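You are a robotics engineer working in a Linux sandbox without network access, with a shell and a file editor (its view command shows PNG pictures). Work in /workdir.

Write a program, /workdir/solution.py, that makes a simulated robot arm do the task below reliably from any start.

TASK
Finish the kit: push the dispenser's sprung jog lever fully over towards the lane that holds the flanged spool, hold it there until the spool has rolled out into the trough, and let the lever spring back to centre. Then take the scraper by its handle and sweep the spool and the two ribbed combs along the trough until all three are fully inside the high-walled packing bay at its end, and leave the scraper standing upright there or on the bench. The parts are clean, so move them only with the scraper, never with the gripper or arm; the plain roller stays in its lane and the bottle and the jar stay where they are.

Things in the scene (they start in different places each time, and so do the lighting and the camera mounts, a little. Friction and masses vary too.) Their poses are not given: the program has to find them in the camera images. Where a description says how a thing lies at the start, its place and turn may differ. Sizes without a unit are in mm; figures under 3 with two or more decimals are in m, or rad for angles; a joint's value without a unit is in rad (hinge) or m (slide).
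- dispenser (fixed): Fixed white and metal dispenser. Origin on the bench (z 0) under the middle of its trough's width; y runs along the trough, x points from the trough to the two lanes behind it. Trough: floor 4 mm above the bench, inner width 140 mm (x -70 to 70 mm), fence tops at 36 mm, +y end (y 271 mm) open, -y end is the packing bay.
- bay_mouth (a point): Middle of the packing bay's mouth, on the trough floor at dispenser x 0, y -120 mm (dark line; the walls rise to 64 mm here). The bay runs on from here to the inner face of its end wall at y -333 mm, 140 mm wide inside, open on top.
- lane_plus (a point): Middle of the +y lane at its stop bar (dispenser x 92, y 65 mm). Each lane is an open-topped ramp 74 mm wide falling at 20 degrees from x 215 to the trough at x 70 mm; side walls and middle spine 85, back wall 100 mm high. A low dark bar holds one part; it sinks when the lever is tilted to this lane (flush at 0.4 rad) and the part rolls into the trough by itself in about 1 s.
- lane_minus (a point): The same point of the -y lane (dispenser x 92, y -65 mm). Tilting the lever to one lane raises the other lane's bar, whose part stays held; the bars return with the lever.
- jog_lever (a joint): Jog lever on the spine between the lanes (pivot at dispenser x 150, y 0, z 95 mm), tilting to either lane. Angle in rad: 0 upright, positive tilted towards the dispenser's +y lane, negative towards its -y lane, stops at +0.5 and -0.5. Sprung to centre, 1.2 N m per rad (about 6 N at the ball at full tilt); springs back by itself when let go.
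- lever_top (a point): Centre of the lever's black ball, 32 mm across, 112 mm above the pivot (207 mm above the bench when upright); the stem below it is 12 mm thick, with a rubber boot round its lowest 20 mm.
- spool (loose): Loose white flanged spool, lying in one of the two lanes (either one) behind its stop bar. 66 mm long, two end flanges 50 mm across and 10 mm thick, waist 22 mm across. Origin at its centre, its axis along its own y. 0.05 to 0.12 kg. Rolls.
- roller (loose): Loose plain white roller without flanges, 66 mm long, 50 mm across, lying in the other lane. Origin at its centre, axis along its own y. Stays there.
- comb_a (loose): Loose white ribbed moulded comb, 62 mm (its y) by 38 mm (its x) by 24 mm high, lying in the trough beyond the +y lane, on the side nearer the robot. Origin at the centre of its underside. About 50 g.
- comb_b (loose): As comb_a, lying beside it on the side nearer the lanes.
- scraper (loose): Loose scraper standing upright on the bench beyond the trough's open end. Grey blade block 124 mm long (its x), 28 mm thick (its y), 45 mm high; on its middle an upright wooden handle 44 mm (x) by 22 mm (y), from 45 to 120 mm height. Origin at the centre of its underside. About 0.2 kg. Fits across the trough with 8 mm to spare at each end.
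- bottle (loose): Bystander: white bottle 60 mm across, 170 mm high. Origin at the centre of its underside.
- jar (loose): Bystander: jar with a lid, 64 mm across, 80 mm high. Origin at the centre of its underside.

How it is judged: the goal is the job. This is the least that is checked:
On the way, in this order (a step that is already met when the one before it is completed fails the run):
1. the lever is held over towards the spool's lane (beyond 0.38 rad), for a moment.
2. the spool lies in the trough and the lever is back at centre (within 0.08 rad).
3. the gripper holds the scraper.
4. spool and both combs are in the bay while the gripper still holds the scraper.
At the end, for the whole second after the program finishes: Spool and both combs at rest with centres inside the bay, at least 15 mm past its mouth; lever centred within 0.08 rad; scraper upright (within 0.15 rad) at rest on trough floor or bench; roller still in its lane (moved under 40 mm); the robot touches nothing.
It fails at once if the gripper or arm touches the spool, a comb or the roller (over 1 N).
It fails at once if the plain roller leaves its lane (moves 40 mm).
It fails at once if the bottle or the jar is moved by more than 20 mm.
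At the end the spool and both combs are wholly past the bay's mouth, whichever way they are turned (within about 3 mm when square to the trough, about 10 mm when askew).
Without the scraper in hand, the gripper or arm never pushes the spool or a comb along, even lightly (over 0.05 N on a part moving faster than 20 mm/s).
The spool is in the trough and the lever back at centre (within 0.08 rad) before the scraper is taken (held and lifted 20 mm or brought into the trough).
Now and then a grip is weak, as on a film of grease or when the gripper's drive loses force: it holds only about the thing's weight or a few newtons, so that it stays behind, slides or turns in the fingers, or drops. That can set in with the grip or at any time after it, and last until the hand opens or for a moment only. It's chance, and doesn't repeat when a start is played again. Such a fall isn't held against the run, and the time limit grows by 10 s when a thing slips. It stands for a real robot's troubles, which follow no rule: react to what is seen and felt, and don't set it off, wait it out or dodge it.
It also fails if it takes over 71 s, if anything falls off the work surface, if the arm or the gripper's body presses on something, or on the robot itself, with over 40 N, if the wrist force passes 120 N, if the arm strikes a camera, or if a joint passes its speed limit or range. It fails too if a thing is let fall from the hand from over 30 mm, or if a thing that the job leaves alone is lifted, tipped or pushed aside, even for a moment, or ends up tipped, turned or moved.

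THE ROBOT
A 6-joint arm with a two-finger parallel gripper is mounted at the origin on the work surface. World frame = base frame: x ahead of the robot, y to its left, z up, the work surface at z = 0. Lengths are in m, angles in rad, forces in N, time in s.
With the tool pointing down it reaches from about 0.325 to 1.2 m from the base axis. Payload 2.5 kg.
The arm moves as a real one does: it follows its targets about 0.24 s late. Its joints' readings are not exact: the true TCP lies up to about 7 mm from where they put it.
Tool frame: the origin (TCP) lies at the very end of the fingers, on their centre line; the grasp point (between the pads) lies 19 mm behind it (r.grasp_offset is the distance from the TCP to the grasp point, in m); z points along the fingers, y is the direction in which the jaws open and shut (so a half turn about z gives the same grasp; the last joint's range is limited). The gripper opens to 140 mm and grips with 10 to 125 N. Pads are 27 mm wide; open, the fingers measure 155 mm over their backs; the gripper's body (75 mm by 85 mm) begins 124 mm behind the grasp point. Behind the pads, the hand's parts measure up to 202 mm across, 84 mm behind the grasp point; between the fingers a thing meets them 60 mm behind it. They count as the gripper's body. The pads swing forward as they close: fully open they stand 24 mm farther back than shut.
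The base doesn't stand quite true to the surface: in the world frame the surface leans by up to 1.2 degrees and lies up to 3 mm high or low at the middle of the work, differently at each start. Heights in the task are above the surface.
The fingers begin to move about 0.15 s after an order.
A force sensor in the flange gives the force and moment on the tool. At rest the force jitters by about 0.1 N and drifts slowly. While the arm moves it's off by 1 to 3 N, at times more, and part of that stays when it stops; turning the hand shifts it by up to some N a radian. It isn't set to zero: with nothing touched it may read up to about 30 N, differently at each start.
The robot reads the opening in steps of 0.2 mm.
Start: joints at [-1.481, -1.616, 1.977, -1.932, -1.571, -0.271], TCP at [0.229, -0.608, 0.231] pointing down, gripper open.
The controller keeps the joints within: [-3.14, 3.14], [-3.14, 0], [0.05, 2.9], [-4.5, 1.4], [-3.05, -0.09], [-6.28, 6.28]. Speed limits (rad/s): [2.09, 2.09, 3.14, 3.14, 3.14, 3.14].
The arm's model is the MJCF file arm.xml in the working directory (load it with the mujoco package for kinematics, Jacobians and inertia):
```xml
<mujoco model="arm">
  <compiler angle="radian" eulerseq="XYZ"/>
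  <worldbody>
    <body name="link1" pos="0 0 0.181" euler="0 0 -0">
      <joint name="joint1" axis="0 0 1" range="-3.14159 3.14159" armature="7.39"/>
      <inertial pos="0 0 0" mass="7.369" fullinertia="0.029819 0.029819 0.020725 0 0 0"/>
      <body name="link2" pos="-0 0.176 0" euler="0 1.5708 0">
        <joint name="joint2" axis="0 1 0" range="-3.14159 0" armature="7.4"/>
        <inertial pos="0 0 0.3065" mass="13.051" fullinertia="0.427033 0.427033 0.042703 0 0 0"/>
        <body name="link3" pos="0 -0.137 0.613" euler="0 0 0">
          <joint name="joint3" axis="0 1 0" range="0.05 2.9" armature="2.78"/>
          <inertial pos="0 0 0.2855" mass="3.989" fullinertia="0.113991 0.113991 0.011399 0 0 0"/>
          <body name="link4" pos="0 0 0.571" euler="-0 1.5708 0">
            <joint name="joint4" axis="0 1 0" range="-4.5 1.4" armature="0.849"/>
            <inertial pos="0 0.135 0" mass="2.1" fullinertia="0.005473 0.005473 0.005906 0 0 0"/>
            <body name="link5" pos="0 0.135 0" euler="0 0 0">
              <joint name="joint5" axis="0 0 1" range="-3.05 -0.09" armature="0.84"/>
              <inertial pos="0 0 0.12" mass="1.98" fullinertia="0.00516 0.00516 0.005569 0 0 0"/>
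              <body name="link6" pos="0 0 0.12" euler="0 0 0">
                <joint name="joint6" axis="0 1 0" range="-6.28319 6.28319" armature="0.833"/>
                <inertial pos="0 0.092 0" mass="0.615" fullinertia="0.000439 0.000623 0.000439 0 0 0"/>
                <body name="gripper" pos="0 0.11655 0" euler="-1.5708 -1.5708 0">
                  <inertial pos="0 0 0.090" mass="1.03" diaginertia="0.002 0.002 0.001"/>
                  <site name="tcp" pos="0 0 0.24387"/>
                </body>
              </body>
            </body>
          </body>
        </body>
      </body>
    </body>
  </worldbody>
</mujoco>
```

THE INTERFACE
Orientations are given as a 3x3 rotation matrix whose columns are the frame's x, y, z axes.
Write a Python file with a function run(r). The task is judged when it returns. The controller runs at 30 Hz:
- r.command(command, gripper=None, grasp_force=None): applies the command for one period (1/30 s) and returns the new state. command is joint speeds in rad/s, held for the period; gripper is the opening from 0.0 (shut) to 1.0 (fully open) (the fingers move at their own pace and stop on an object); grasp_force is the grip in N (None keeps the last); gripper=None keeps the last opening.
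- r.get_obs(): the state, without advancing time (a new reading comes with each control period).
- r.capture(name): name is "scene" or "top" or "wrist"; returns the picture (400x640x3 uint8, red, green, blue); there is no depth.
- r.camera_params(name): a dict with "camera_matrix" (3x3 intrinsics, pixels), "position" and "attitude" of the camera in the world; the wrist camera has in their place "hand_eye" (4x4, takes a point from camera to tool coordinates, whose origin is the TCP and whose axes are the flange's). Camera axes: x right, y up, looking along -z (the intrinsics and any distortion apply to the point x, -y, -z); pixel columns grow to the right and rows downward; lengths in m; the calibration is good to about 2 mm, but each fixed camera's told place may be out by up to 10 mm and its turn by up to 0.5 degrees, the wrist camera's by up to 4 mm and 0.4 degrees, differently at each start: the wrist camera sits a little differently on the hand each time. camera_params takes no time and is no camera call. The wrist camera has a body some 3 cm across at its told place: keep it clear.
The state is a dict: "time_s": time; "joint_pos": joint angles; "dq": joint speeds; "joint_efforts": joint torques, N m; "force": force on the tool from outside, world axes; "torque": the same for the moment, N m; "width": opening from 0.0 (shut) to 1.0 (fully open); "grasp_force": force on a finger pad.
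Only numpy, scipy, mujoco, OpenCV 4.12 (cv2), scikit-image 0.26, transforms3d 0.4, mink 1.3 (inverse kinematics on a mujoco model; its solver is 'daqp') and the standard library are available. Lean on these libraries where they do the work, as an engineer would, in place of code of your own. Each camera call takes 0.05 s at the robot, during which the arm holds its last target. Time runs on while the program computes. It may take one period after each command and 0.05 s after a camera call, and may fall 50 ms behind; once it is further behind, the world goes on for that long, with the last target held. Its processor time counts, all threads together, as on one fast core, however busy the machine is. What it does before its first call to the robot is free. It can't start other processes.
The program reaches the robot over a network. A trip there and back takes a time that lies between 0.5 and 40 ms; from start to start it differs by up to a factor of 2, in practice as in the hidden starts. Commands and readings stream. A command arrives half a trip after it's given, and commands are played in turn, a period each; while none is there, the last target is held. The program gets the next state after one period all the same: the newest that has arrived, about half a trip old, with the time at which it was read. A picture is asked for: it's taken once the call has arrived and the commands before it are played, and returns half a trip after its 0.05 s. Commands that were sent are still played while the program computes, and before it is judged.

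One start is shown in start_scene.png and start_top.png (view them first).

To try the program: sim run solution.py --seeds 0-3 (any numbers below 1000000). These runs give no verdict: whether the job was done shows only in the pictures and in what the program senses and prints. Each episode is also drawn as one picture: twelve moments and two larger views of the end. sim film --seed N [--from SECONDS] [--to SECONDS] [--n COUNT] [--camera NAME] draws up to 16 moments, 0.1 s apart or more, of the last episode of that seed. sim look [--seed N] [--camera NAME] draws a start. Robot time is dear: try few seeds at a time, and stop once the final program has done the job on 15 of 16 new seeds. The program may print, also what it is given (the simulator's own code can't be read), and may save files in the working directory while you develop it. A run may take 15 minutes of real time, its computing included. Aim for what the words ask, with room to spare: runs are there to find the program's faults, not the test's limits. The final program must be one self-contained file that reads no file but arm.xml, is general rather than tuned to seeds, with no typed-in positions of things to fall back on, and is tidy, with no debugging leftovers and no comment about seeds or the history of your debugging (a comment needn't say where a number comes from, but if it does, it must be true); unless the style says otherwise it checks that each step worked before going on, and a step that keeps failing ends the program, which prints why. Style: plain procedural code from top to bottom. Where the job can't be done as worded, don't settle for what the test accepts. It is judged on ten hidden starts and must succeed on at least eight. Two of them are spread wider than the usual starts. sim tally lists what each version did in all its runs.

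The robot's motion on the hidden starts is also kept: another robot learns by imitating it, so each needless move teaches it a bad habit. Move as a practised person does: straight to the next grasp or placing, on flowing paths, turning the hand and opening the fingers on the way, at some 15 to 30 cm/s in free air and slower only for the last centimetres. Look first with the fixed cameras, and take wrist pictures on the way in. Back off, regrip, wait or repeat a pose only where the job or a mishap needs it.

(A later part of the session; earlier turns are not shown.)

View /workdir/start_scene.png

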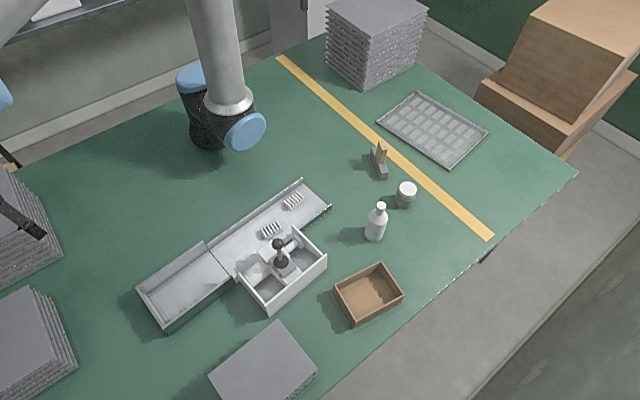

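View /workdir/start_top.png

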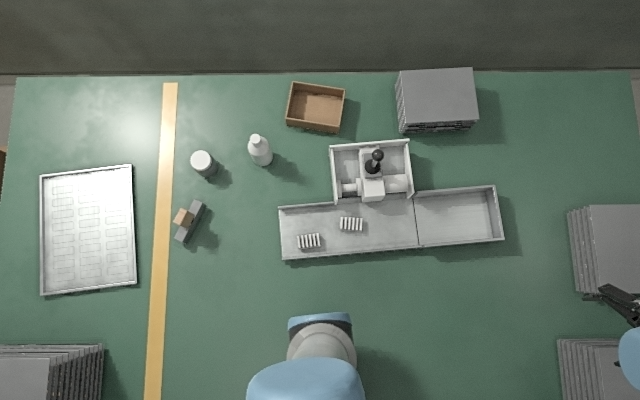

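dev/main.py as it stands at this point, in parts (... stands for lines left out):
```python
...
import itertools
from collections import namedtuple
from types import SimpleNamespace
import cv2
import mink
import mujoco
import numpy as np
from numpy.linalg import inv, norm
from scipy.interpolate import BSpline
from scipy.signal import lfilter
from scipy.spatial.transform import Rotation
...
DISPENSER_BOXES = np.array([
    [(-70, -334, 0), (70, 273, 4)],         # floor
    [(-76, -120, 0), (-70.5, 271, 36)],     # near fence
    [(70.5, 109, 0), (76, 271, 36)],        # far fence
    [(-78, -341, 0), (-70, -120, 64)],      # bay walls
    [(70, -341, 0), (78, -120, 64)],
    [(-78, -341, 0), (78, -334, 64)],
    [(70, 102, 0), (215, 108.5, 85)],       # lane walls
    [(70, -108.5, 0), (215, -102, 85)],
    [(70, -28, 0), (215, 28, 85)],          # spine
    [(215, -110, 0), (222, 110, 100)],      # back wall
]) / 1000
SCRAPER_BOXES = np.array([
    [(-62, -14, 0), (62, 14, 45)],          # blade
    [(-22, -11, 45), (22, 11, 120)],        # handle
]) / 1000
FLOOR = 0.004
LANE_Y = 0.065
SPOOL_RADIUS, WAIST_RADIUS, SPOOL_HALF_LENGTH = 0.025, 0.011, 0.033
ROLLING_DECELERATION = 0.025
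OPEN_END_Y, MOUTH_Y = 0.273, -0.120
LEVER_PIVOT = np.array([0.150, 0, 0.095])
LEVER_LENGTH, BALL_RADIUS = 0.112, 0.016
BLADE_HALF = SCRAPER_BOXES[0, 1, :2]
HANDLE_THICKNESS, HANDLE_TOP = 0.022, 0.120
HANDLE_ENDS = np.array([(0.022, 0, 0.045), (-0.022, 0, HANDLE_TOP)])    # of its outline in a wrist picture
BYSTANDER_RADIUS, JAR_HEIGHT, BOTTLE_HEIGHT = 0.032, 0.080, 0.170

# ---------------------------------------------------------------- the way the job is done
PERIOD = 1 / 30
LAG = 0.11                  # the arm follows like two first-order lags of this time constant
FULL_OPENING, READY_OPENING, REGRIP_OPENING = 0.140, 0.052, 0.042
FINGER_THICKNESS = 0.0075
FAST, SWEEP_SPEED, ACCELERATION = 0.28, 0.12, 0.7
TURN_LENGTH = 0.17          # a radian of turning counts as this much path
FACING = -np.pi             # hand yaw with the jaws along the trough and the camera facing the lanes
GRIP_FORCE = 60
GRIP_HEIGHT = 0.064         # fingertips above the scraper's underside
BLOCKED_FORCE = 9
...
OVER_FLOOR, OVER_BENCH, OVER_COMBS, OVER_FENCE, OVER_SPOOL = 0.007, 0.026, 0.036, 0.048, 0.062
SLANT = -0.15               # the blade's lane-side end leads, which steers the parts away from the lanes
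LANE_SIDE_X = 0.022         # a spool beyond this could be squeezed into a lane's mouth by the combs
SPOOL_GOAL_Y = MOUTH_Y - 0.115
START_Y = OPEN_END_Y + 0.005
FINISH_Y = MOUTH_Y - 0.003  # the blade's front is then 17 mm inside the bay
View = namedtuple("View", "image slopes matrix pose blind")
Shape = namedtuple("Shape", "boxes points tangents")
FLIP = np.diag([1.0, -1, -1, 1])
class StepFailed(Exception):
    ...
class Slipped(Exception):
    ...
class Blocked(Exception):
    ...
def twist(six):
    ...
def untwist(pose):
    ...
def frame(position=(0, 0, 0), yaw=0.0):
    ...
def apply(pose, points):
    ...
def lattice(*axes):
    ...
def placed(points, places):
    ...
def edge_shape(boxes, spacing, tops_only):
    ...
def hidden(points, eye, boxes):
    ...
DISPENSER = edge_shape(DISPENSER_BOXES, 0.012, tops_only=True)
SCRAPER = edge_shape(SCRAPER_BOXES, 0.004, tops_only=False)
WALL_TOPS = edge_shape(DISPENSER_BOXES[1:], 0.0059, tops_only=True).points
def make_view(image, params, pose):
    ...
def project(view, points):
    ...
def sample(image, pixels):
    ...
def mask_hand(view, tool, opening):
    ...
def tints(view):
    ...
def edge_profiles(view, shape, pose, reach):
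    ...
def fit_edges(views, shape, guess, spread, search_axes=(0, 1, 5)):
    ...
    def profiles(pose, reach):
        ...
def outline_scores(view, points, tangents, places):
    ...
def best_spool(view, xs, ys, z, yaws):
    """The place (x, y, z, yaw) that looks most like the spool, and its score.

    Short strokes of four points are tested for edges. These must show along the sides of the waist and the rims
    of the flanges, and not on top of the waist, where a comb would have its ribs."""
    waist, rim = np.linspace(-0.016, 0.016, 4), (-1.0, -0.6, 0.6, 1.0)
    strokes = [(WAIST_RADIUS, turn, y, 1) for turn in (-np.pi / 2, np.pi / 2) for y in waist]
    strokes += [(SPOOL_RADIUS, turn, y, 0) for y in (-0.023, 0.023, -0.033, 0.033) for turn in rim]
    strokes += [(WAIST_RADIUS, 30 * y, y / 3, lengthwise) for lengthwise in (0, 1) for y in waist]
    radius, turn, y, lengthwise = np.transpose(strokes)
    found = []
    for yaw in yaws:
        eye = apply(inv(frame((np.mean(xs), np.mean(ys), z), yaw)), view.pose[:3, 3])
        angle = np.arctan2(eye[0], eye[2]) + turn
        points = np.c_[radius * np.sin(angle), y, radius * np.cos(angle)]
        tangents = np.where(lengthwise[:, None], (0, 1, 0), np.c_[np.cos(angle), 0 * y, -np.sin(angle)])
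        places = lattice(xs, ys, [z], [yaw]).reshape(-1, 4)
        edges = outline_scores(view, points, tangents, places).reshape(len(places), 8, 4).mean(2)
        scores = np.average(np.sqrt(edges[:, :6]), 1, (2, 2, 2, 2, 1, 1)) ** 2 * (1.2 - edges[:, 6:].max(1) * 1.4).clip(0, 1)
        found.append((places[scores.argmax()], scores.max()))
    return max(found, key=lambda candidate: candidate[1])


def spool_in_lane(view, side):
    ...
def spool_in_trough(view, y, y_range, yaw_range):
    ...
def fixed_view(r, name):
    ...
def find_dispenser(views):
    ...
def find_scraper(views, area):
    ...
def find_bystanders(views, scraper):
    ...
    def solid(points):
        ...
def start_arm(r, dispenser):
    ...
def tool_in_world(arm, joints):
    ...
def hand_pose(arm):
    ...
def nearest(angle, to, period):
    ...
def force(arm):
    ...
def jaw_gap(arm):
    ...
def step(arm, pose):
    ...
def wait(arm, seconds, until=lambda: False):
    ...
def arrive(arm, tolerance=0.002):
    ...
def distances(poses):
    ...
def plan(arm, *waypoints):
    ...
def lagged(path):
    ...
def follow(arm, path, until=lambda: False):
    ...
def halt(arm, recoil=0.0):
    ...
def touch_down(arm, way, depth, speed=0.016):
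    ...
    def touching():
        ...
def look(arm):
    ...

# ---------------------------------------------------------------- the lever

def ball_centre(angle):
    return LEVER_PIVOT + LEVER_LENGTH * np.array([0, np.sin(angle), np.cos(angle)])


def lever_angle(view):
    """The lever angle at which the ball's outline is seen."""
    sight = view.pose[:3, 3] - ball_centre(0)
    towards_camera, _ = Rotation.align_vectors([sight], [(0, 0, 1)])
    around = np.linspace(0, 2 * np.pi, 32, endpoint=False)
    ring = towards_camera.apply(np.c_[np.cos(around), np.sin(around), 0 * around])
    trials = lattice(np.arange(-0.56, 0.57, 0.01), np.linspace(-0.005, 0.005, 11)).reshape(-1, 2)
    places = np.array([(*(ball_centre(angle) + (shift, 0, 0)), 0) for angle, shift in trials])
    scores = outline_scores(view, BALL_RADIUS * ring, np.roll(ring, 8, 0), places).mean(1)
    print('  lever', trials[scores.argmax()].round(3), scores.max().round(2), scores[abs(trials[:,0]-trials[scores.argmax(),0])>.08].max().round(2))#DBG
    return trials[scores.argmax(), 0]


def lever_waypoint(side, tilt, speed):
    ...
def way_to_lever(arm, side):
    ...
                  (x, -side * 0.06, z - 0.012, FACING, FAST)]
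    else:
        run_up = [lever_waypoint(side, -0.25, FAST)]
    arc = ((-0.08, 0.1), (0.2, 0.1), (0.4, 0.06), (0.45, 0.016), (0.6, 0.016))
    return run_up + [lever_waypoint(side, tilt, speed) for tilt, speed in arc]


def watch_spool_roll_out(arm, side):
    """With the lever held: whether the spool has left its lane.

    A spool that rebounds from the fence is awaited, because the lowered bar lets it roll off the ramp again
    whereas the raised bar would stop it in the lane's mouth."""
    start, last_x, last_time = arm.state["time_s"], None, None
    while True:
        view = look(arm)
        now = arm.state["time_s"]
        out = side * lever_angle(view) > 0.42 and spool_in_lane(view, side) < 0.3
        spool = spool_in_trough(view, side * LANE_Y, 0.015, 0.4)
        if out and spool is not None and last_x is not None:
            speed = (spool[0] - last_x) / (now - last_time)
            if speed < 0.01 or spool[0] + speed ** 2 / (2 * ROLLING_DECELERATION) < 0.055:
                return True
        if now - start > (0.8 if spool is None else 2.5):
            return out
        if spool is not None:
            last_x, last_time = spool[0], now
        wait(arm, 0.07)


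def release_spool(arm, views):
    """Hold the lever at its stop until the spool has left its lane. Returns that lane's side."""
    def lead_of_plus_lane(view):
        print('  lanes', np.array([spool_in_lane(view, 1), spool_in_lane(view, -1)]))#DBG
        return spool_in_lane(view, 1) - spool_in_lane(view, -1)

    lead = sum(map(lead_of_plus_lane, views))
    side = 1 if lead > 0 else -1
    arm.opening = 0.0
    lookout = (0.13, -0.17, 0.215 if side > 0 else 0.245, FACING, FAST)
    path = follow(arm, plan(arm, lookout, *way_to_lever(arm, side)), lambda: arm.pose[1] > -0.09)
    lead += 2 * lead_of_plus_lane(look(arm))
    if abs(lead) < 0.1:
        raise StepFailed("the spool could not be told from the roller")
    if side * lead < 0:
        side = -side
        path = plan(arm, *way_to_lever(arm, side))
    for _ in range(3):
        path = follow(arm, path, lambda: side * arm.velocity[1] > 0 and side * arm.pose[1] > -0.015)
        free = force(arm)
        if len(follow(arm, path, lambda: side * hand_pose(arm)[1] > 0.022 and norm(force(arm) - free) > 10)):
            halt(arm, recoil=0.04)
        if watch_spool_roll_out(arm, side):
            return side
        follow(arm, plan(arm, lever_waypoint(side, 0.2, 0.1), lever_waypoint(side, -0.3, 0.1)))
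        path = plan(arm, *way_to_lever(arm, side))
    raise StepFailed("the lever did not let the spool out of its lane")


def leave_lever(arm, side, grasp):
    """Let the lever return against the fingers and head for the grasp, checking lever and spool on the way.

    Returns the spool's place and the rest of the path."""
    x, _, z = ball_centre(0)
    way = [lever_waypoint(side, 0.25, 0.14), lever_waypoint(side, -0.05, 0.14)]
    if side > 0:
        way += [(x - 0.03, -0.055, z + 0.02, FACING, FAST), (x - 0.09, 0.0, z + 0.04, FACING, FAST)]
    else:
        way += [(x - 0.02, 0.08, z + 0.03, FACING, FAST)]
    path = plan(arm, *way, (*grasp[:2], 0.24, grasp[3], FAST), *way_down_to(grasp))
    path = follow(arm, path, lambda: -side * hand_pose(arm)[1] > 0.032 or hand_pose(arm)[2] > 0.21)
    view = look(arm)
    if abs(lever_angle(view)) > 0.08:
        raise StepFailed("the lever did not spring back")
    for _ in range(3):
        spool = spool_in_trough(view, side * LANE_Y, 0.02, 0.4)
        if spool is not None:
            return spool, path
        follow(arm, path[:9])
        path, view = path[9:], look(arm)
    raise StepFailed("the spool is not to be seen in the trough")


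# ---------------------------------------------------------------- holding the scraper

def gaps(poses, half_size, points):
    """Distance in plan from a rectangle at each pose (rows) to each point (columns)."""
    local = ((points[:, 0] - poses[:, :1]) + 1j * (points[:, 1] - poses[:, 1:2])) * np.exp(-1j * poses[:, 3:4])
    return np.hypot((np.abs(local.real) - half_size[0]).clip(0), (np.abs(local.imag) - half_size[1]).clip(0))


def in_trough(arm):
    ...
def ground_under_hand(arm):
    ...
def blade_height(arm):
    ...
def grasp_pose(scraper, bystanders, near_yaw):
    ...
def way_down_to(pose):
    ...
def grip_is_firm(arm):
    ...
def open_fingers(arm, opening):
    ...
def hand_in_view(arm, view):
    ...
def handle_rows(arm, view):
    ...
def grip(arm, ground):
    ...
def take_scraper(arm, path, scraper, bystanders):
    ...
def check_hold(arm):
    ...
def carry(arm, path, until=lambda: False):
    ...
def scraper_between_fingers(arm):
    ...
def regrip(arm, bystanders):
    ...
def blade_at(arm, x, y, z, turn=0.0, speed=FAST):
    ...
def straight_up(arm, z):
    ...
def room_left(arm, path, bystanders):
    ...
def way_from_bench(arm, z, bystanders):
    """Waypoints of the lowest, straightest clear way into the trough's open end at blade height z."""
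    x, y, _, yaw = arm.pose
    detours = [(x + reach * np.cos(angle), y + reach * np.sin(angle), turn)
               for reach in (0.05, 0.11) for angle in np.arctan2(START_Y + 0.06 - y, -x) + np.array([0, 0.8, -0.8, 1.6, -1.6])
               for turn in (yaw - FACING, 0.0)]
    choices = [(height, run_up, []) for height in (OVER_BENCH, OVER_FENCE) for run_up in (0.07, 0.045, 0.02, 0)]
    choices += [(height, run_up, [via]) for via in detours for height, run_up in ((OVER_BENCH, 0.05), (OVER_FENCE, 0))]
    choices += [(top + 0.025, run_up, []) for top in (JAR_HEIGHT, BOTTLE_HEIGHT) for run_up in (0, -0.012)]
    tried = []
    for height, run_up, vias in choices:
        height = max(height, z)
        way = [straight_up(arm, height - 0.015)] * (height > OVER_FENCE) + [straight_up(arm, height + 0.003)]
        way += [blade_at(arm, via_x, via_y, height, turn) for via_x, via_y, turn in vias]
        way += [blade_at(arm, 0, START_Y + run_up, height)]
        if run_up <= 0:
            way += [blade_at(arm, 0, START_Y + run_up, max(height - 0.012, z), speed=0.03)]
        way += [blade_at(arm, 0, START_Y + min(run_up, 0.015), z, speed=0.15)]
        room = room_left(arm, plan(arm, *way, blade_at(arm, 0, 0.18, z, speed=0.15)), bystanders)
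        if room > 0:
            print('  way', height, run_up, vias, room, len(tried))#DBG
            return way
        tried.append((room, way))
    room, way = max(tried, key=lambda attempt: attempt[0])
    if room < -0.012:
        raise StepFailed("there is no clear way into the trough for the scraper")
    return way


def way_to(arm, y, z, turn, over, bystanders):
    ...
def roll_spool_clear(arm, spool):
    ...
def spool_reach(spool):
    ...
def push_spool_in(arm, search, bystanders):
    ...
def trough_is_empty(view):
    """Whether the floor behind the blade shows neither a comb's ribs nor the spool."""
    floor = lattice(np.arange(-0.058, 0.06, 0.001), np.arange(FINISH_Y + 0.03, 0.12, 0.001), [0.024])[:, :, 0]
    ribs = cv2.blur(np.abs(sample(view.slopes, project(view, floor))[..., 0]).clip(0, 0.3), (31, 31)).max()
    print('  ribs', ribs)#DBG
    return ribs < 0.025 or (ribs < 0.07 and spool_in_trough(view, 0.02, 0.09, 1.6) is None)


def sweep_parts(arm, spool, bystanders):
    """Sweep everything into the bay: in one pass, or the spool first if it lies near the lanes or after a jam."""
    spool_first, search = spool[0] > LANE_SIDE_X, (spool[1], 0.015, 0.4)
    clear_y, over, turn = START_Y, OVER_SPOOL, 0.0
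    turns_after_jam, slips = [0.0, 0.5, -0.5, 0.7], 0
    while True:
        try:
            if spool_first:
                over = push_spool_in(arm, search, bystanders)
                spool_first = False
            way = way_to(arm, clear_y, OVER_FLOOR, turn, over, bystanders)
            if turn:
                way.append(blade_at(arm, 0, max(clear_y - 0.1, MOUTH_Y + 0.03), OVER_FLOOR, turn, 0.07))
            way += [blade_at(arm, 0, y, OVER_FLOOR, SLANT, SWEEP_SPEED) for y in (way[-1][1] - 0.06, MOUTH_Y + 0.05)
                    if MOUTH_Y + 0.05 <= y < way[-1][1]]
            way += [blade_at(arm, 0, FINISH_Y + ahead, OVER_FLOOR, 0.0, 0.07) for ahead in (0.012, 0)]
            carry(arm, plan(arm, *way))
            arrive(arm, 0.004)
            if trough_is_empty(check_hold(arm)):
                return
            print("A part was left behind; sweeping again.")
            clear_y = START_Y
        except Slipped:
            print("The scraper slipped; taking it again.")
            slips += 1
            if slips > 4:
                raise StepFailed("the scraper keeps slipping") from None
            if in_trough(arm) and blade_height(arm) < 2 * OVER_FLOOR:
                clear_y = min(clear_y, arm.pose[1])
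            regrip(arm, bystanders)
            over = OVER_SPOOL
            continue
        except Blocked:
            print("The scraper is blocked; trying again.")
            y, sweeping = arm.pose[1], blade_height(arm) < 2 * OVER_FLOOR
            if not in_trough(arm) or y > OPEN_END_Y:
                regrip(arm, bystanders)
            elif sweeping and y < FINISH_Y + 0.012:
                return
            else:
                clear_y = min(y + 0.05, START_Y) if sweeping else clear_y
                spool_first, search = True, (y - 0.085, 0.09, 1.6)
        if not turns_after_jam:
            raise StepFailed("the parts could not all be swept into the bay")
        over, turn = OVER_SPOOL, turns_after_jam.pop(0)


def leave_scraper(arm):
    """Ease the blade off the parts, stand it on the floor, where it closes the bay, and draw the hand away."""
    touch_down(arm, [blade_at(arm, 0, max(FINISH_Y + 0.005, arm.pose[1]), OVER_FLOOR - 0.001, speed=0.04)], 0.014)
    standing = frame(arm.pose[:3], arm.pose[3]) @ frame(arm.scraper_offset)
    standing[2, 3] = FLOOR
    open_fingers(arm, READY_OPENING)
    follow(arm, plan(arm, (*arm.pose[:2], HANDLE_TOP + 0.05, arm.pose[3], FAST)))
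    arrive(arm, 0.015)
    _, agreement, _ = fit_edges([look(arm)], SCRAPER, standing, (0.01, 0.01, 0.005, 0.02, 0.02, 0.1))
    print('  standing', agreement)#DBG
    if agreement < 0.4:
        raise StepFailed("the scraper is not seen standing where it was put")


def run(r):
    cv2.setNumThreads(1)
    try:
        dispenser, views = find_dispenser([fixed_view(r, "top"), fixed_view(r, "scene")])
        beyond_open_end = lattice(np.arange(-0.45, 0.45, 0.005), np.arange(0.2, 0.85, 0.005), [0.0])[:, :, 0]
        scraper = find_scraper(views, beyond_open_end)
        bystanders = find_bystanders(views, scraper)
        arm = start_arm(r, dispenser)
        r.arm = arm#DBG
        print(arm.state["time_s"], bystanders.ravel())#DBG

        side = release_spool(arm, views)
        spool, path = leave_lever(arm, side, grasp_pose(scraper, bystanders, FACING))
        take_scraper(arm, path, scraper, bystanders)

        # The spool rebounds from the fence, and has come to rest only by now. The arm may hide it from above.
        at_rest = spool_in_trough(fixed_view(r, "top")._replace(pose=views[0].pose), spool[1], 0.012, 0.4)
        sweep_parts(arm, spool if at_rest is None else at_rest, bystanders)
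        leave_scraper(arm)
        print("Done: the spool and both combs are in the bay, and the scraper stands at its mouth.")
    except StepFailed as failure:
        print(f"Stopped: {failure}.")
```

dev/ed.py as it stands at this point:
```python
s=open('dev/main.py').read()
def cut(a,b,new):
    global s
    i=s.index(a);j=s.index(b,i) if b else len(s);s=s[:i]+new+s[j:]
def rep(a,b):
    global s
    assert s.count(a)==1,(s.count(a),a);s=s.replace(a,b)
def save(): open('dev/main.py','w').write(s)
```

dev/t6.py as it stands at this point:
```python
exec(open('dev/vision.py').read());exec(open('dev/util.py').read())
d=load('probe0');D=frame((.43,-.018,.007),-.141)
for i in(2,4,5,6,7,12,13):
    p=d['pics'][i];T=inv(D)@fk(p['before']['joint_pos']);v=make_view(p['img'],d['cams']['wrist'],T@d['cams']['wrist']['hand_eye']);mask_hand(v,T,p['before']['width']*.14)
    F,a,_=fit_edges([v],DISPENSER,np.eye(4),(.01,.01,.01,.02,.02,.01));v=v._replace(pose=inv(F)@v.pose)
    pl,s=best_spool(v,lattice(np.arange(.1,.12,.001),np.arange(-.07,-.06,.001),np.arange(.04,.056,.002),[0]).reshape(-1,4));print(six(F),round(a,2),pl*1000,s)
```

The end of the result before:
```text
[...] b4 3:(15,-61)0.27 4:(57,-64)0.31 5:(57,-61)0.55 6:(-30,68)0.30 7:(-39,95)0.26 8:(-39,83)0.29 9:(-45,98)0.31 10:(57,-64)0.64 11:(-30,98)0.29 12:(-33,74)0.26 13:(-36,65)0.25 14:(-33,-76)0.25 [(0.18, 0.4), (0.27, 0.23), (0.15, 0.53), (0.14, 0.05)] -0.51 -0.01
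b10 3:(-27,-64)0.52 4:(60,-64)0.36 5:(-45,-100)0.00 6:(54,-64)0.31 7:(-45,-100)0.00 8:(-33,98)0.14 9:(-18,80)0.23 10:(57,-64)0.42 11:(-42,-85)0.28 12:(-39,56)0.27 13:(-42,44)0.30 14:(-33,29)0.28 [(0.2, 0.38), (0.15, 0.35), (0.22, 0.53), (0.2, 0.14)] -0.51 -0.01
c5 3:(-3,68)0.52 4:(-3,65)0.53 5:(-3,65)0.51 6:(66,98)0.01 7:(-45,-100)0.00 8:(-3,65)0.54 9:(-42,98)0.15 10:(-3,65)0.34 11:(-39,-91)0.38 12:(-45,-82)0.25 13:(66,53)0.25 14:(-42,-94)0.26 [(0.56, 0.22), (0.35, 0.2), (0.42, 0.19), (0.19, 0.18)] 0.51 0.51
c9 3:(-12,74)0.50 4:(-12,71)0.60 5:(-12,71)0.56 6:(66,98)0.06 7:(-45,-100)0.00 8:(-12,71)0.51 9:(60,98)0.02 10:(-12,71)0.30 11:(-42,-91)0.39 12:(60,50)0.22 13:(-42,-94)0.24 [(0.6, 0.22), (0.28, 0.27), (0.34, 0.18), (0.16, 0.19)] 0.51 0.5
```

```bash
cd /workdir; export OMP_NUM_THREADS=1 OPENBLAS_NUM_THREADS=1; python - <<'E'
exec(open('dev/ed.py').read())
rep(" ** 2 * (1.2 - edges[:, 6:].max(1) * 1.4).clip(0, 1)\n"," ** 2\n        if norm(eye) < 0.7:\n            scores *= 1 - edges[:, 6:].max(1) ** 2\n")
rep("of the flanges, and not on top of the waist, where a comb would have its ribs.","of the flanges and, from close by, not on top of the waist, where a comb would have its ribs.")
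rep('''def lever_angle(view):
    """The lever angle at which the ball's outline is seen."""''','''def lever_is_at(view, angle):
    """Whether the ball's outline shows within 0.07 rad of that lever angle about as well as anywhere."""''')
rep("(*(ball_centre(angle) + (shift, 0, 0)), 0) for angle, shift in trials","(*(ball_centre(tilt) + (shift, 0, 0)), 0) for tilt, shift in trials")
rep("    return trials[scores.argmax(), 0]","    return scores[np.abs(trials[:, 0] - angle) < 0.07].max() > 0.8 * scores.max()")
cut("def watch_spool_roll_out","def release_spool",'''def watch_spool_roll_out(arm, side):
    """With the lever held: whether the spool has left its lane, and where it was last seen, if at all.

    A spool that rebounds from the fence is awaited, because the lowered bar lets it roll off the ramp again
    whereas the raised bar would stop it in the lane's mouth."""
    start, last, last_time = arm.state["time_s"], None, None
    while True:
        view = look(arm)
        now = arm.state["time_s"]
        out = lever_is_at(view, side * LEVER_STOP) and spool_in_lane(view, side) < 0.3
        spool = spool_in_trough(view, side * LANE_Y, 0.015, 0.4)
        if spool is not None:
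            if out and last is not None:
                speed = (spool[0] - last[0]) / (now - last_time)
                if speed < 0.01 or spool[0] + speed ** 2 / (2 * ROLLING_DECELERATION) < 0.055:
                    return True, spool
            last, last_time = spool, now
        if now - start > (1.2 if last is None else 2.0):
            return out, last
        wait(arm, 0.07)


''')
rep("LEVER_LENGTH, BALL_RADIUS = 0.112, 0.016","LEVER_LENGTH, LEVER_STOP, BALL_RADIUS = 0.112, 0.5, 0.016")
rep("        if watch_spool_roll_out(arm, side):\n            return side\n","        out, spool = watch_spool_roll_out(arm, side)\n        if out:\n            return side, spool\n")
rep("until the spool has left its lane. Returns that lane's side.","until the spool is out. Returns its lane's side and its place, if seen.")
cut("    view = look(arm)\n    if abs(lever_angle","# ---------------------------------------------------------------- holding",'''    for _ in range(3):
        view = look(arm)
        if lever_is_at(view, 0):
            return spool_in_trough(view, side * LANE_Y, 0.02, 0.4), path
        follow(arm, path[:2])
        path = path[2:]
    raise StepFailed("the lever did not spring back")


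def spool_at_rest(r, top_view, side, earlier, later):
    """The spool's place from two sightings or, if it was still rolling then, from the top camera. None if unseen."""
    if earlier is not None and later is not None and abs(later[0] - earlier[0]) < 0.003:
        return later
    now = spool_in_trough(fixed_view(r, "top")._replace(pose=top_view.pose), side * LANE_Y, 0.012, 0.2)
    return later if now is None else now


''')
rep("Returns the spool's place and the rest","Returns the spool's place, if seen, and the rest")
cut("        side = release_spool","        leave_scraper(arm)",'''        side, released_at = release_spool(arm, views)
        rolled_to, path = leave_lever(arm, side, grasp_pose(scraper, bystanders, FACING))
        take_scraper(arm, path, scraper, bystanders)
        sweep_parts(arm, side, spool_at_rest(r, views[0], side, released_at, rolled_to), bystanders)
''')
rep("def sweep_parts(arm, spool,","def sweep_parts(arm, side, spool,")
rep("    spool_first, search = spool[0] > LANE_SIDE_X, (spool[1], 0.015, 0.4)\n","    spool_first = spool is None or spool[0] > LANE_SIDE_X\n    search = side * LANE_Y, 0.025, 0.6\n")
save()
E
cat > dev/t15.py <<'E'
exec(open('dev/main.py').read().replace("print('  way', height, run_up, vias, room, len(tried))","W.append(len(tried))"));exec(open('dev/util.py').read())
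from collections import Counter
g=np.random.default_rng(1);C=Counter();ims=[];worst=[]
for k in range(500):
    D=frame((g.uniform(.41,.59),g.uniform(-.23,.06),0),g.uniform(-.2,.2));Di=inv(D)
    S=apply(Di,(g.uniform(.33,.62),g.uniform(.24,.49),0));B=np.array([(*apply(Di,(g.uniform(.58,.7),g.uniform(.26,.4),0))[:2],.08),(*apply(Di,(g.uniform(.65,.78),g.uniform(.1,.25),0))[:2],.17)])
    p=np.array([S[0],S[1],.064,FACING+g.uniform(-1.57,1.57)])
    if gaps(p[None],BLADE_HALF,B).min()<.047 or gaps(p[None],BLADE_HALF,DISPENSER.points).min()<.02 or (abs(p[0])<.08 and p[1]<.28) or norm(DISPENSER.points[:,None,:2]-B[:,:2],axis=2).min()<.047 or (abs(B[:,0])<.08)[B[:,1]<.28].any(): continue
    arm=SimpleNamespace(pose=p,velocity=np.zeros(4),scraper_offset=np.array([0,0,-.064]));W=[];t=time.time()
    try: way=way_from_bench(arm,OVER_FLOOR,B)
    except StepFailed: C['fail']+=1;print('fail',p*1e3,B.ravel()*1e3);continue
    n=W[0] if W else 99;C[n]+=1
    P=lagged(plan(arm,*way,blade_at(arm,0,way[-1][1]-.06,OVER_FLOOR,SLANT,SWEEP_SPEED),blade_at(arm,0,-.07,OVER_FLOOR,SLANT,SWEEP_SPEED)))
    low=P[:,2]-.064<.04;i=np.argmax((P[:,1]<.265)&(abs(P[:,0])<.02));worst.append((gaps(P[low],BLADE_HALF,WALL_TOPS).min(),P[i,2]-.064,i/30,time.time()-t))
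    if n>0 and len(ims)<24:
        im=np.full((450,400,3),255,np.uint8);f=lambda q:np.int32(np.c_[(q[:,1]-.17)*1e3,(q[:,0]+.25)*1e3])
        for q in f(WALL_TOPS):cv2.circle(im,tuple(map(int,q)),2,(0,0,0),-1)
        for q in f(B):cv2.circle(im,tuple(map(int,q)),32,(0,140,0),2)
        for q,z in zip(placed(np.array([(-62,-14,0),(62,-14,0),(62,14,0),(-62,14,0)])/1e3,P[::4]),P[::4,2]):cv2.polylines(im,[f(q)],True,(255,0,0) if z<.1 else (0,0,255))
        cv2.putText(im,f'{n} {i/30:.1f}s z{P[i,2]*1e3-64:.0f}',(5,20),0,.6,(0,0,0));ims.append(im)
print(sorted(C.items(),key=str));print(np.percentile(worst,[0,5,50,95,100],axis=0)*[1e3,1e3,1,1e3]);cv2.imwrite('dev/m.png',cv2.resize(mont(ims,6),None,fx=.75,fy=.75,interpolation=cv2.INTER_AREA))
E
timeout 600 python dev/t15.py
```

View /workdir/dev/m.png

```text
[(0, 259), (1, 9), (16, 10), (17, 2), (2, 5), (24, 2), (3, 4), (36, 8), (37, 3), (44, 2), (45, 1), (47, 1), (48, 7), (49, 3), (50, 2), (51, 2), (8, 1), (99, 2)]
[[  5.1   7.8   1.2   2.7]
 [  6.6   7.8   1.3   3.5]
 [  6.6   7.9   1.7   4.5]
 [  6.6  12.7   2.5  84.3]
 [  6.6  70.5   4.6 114.9]]
```

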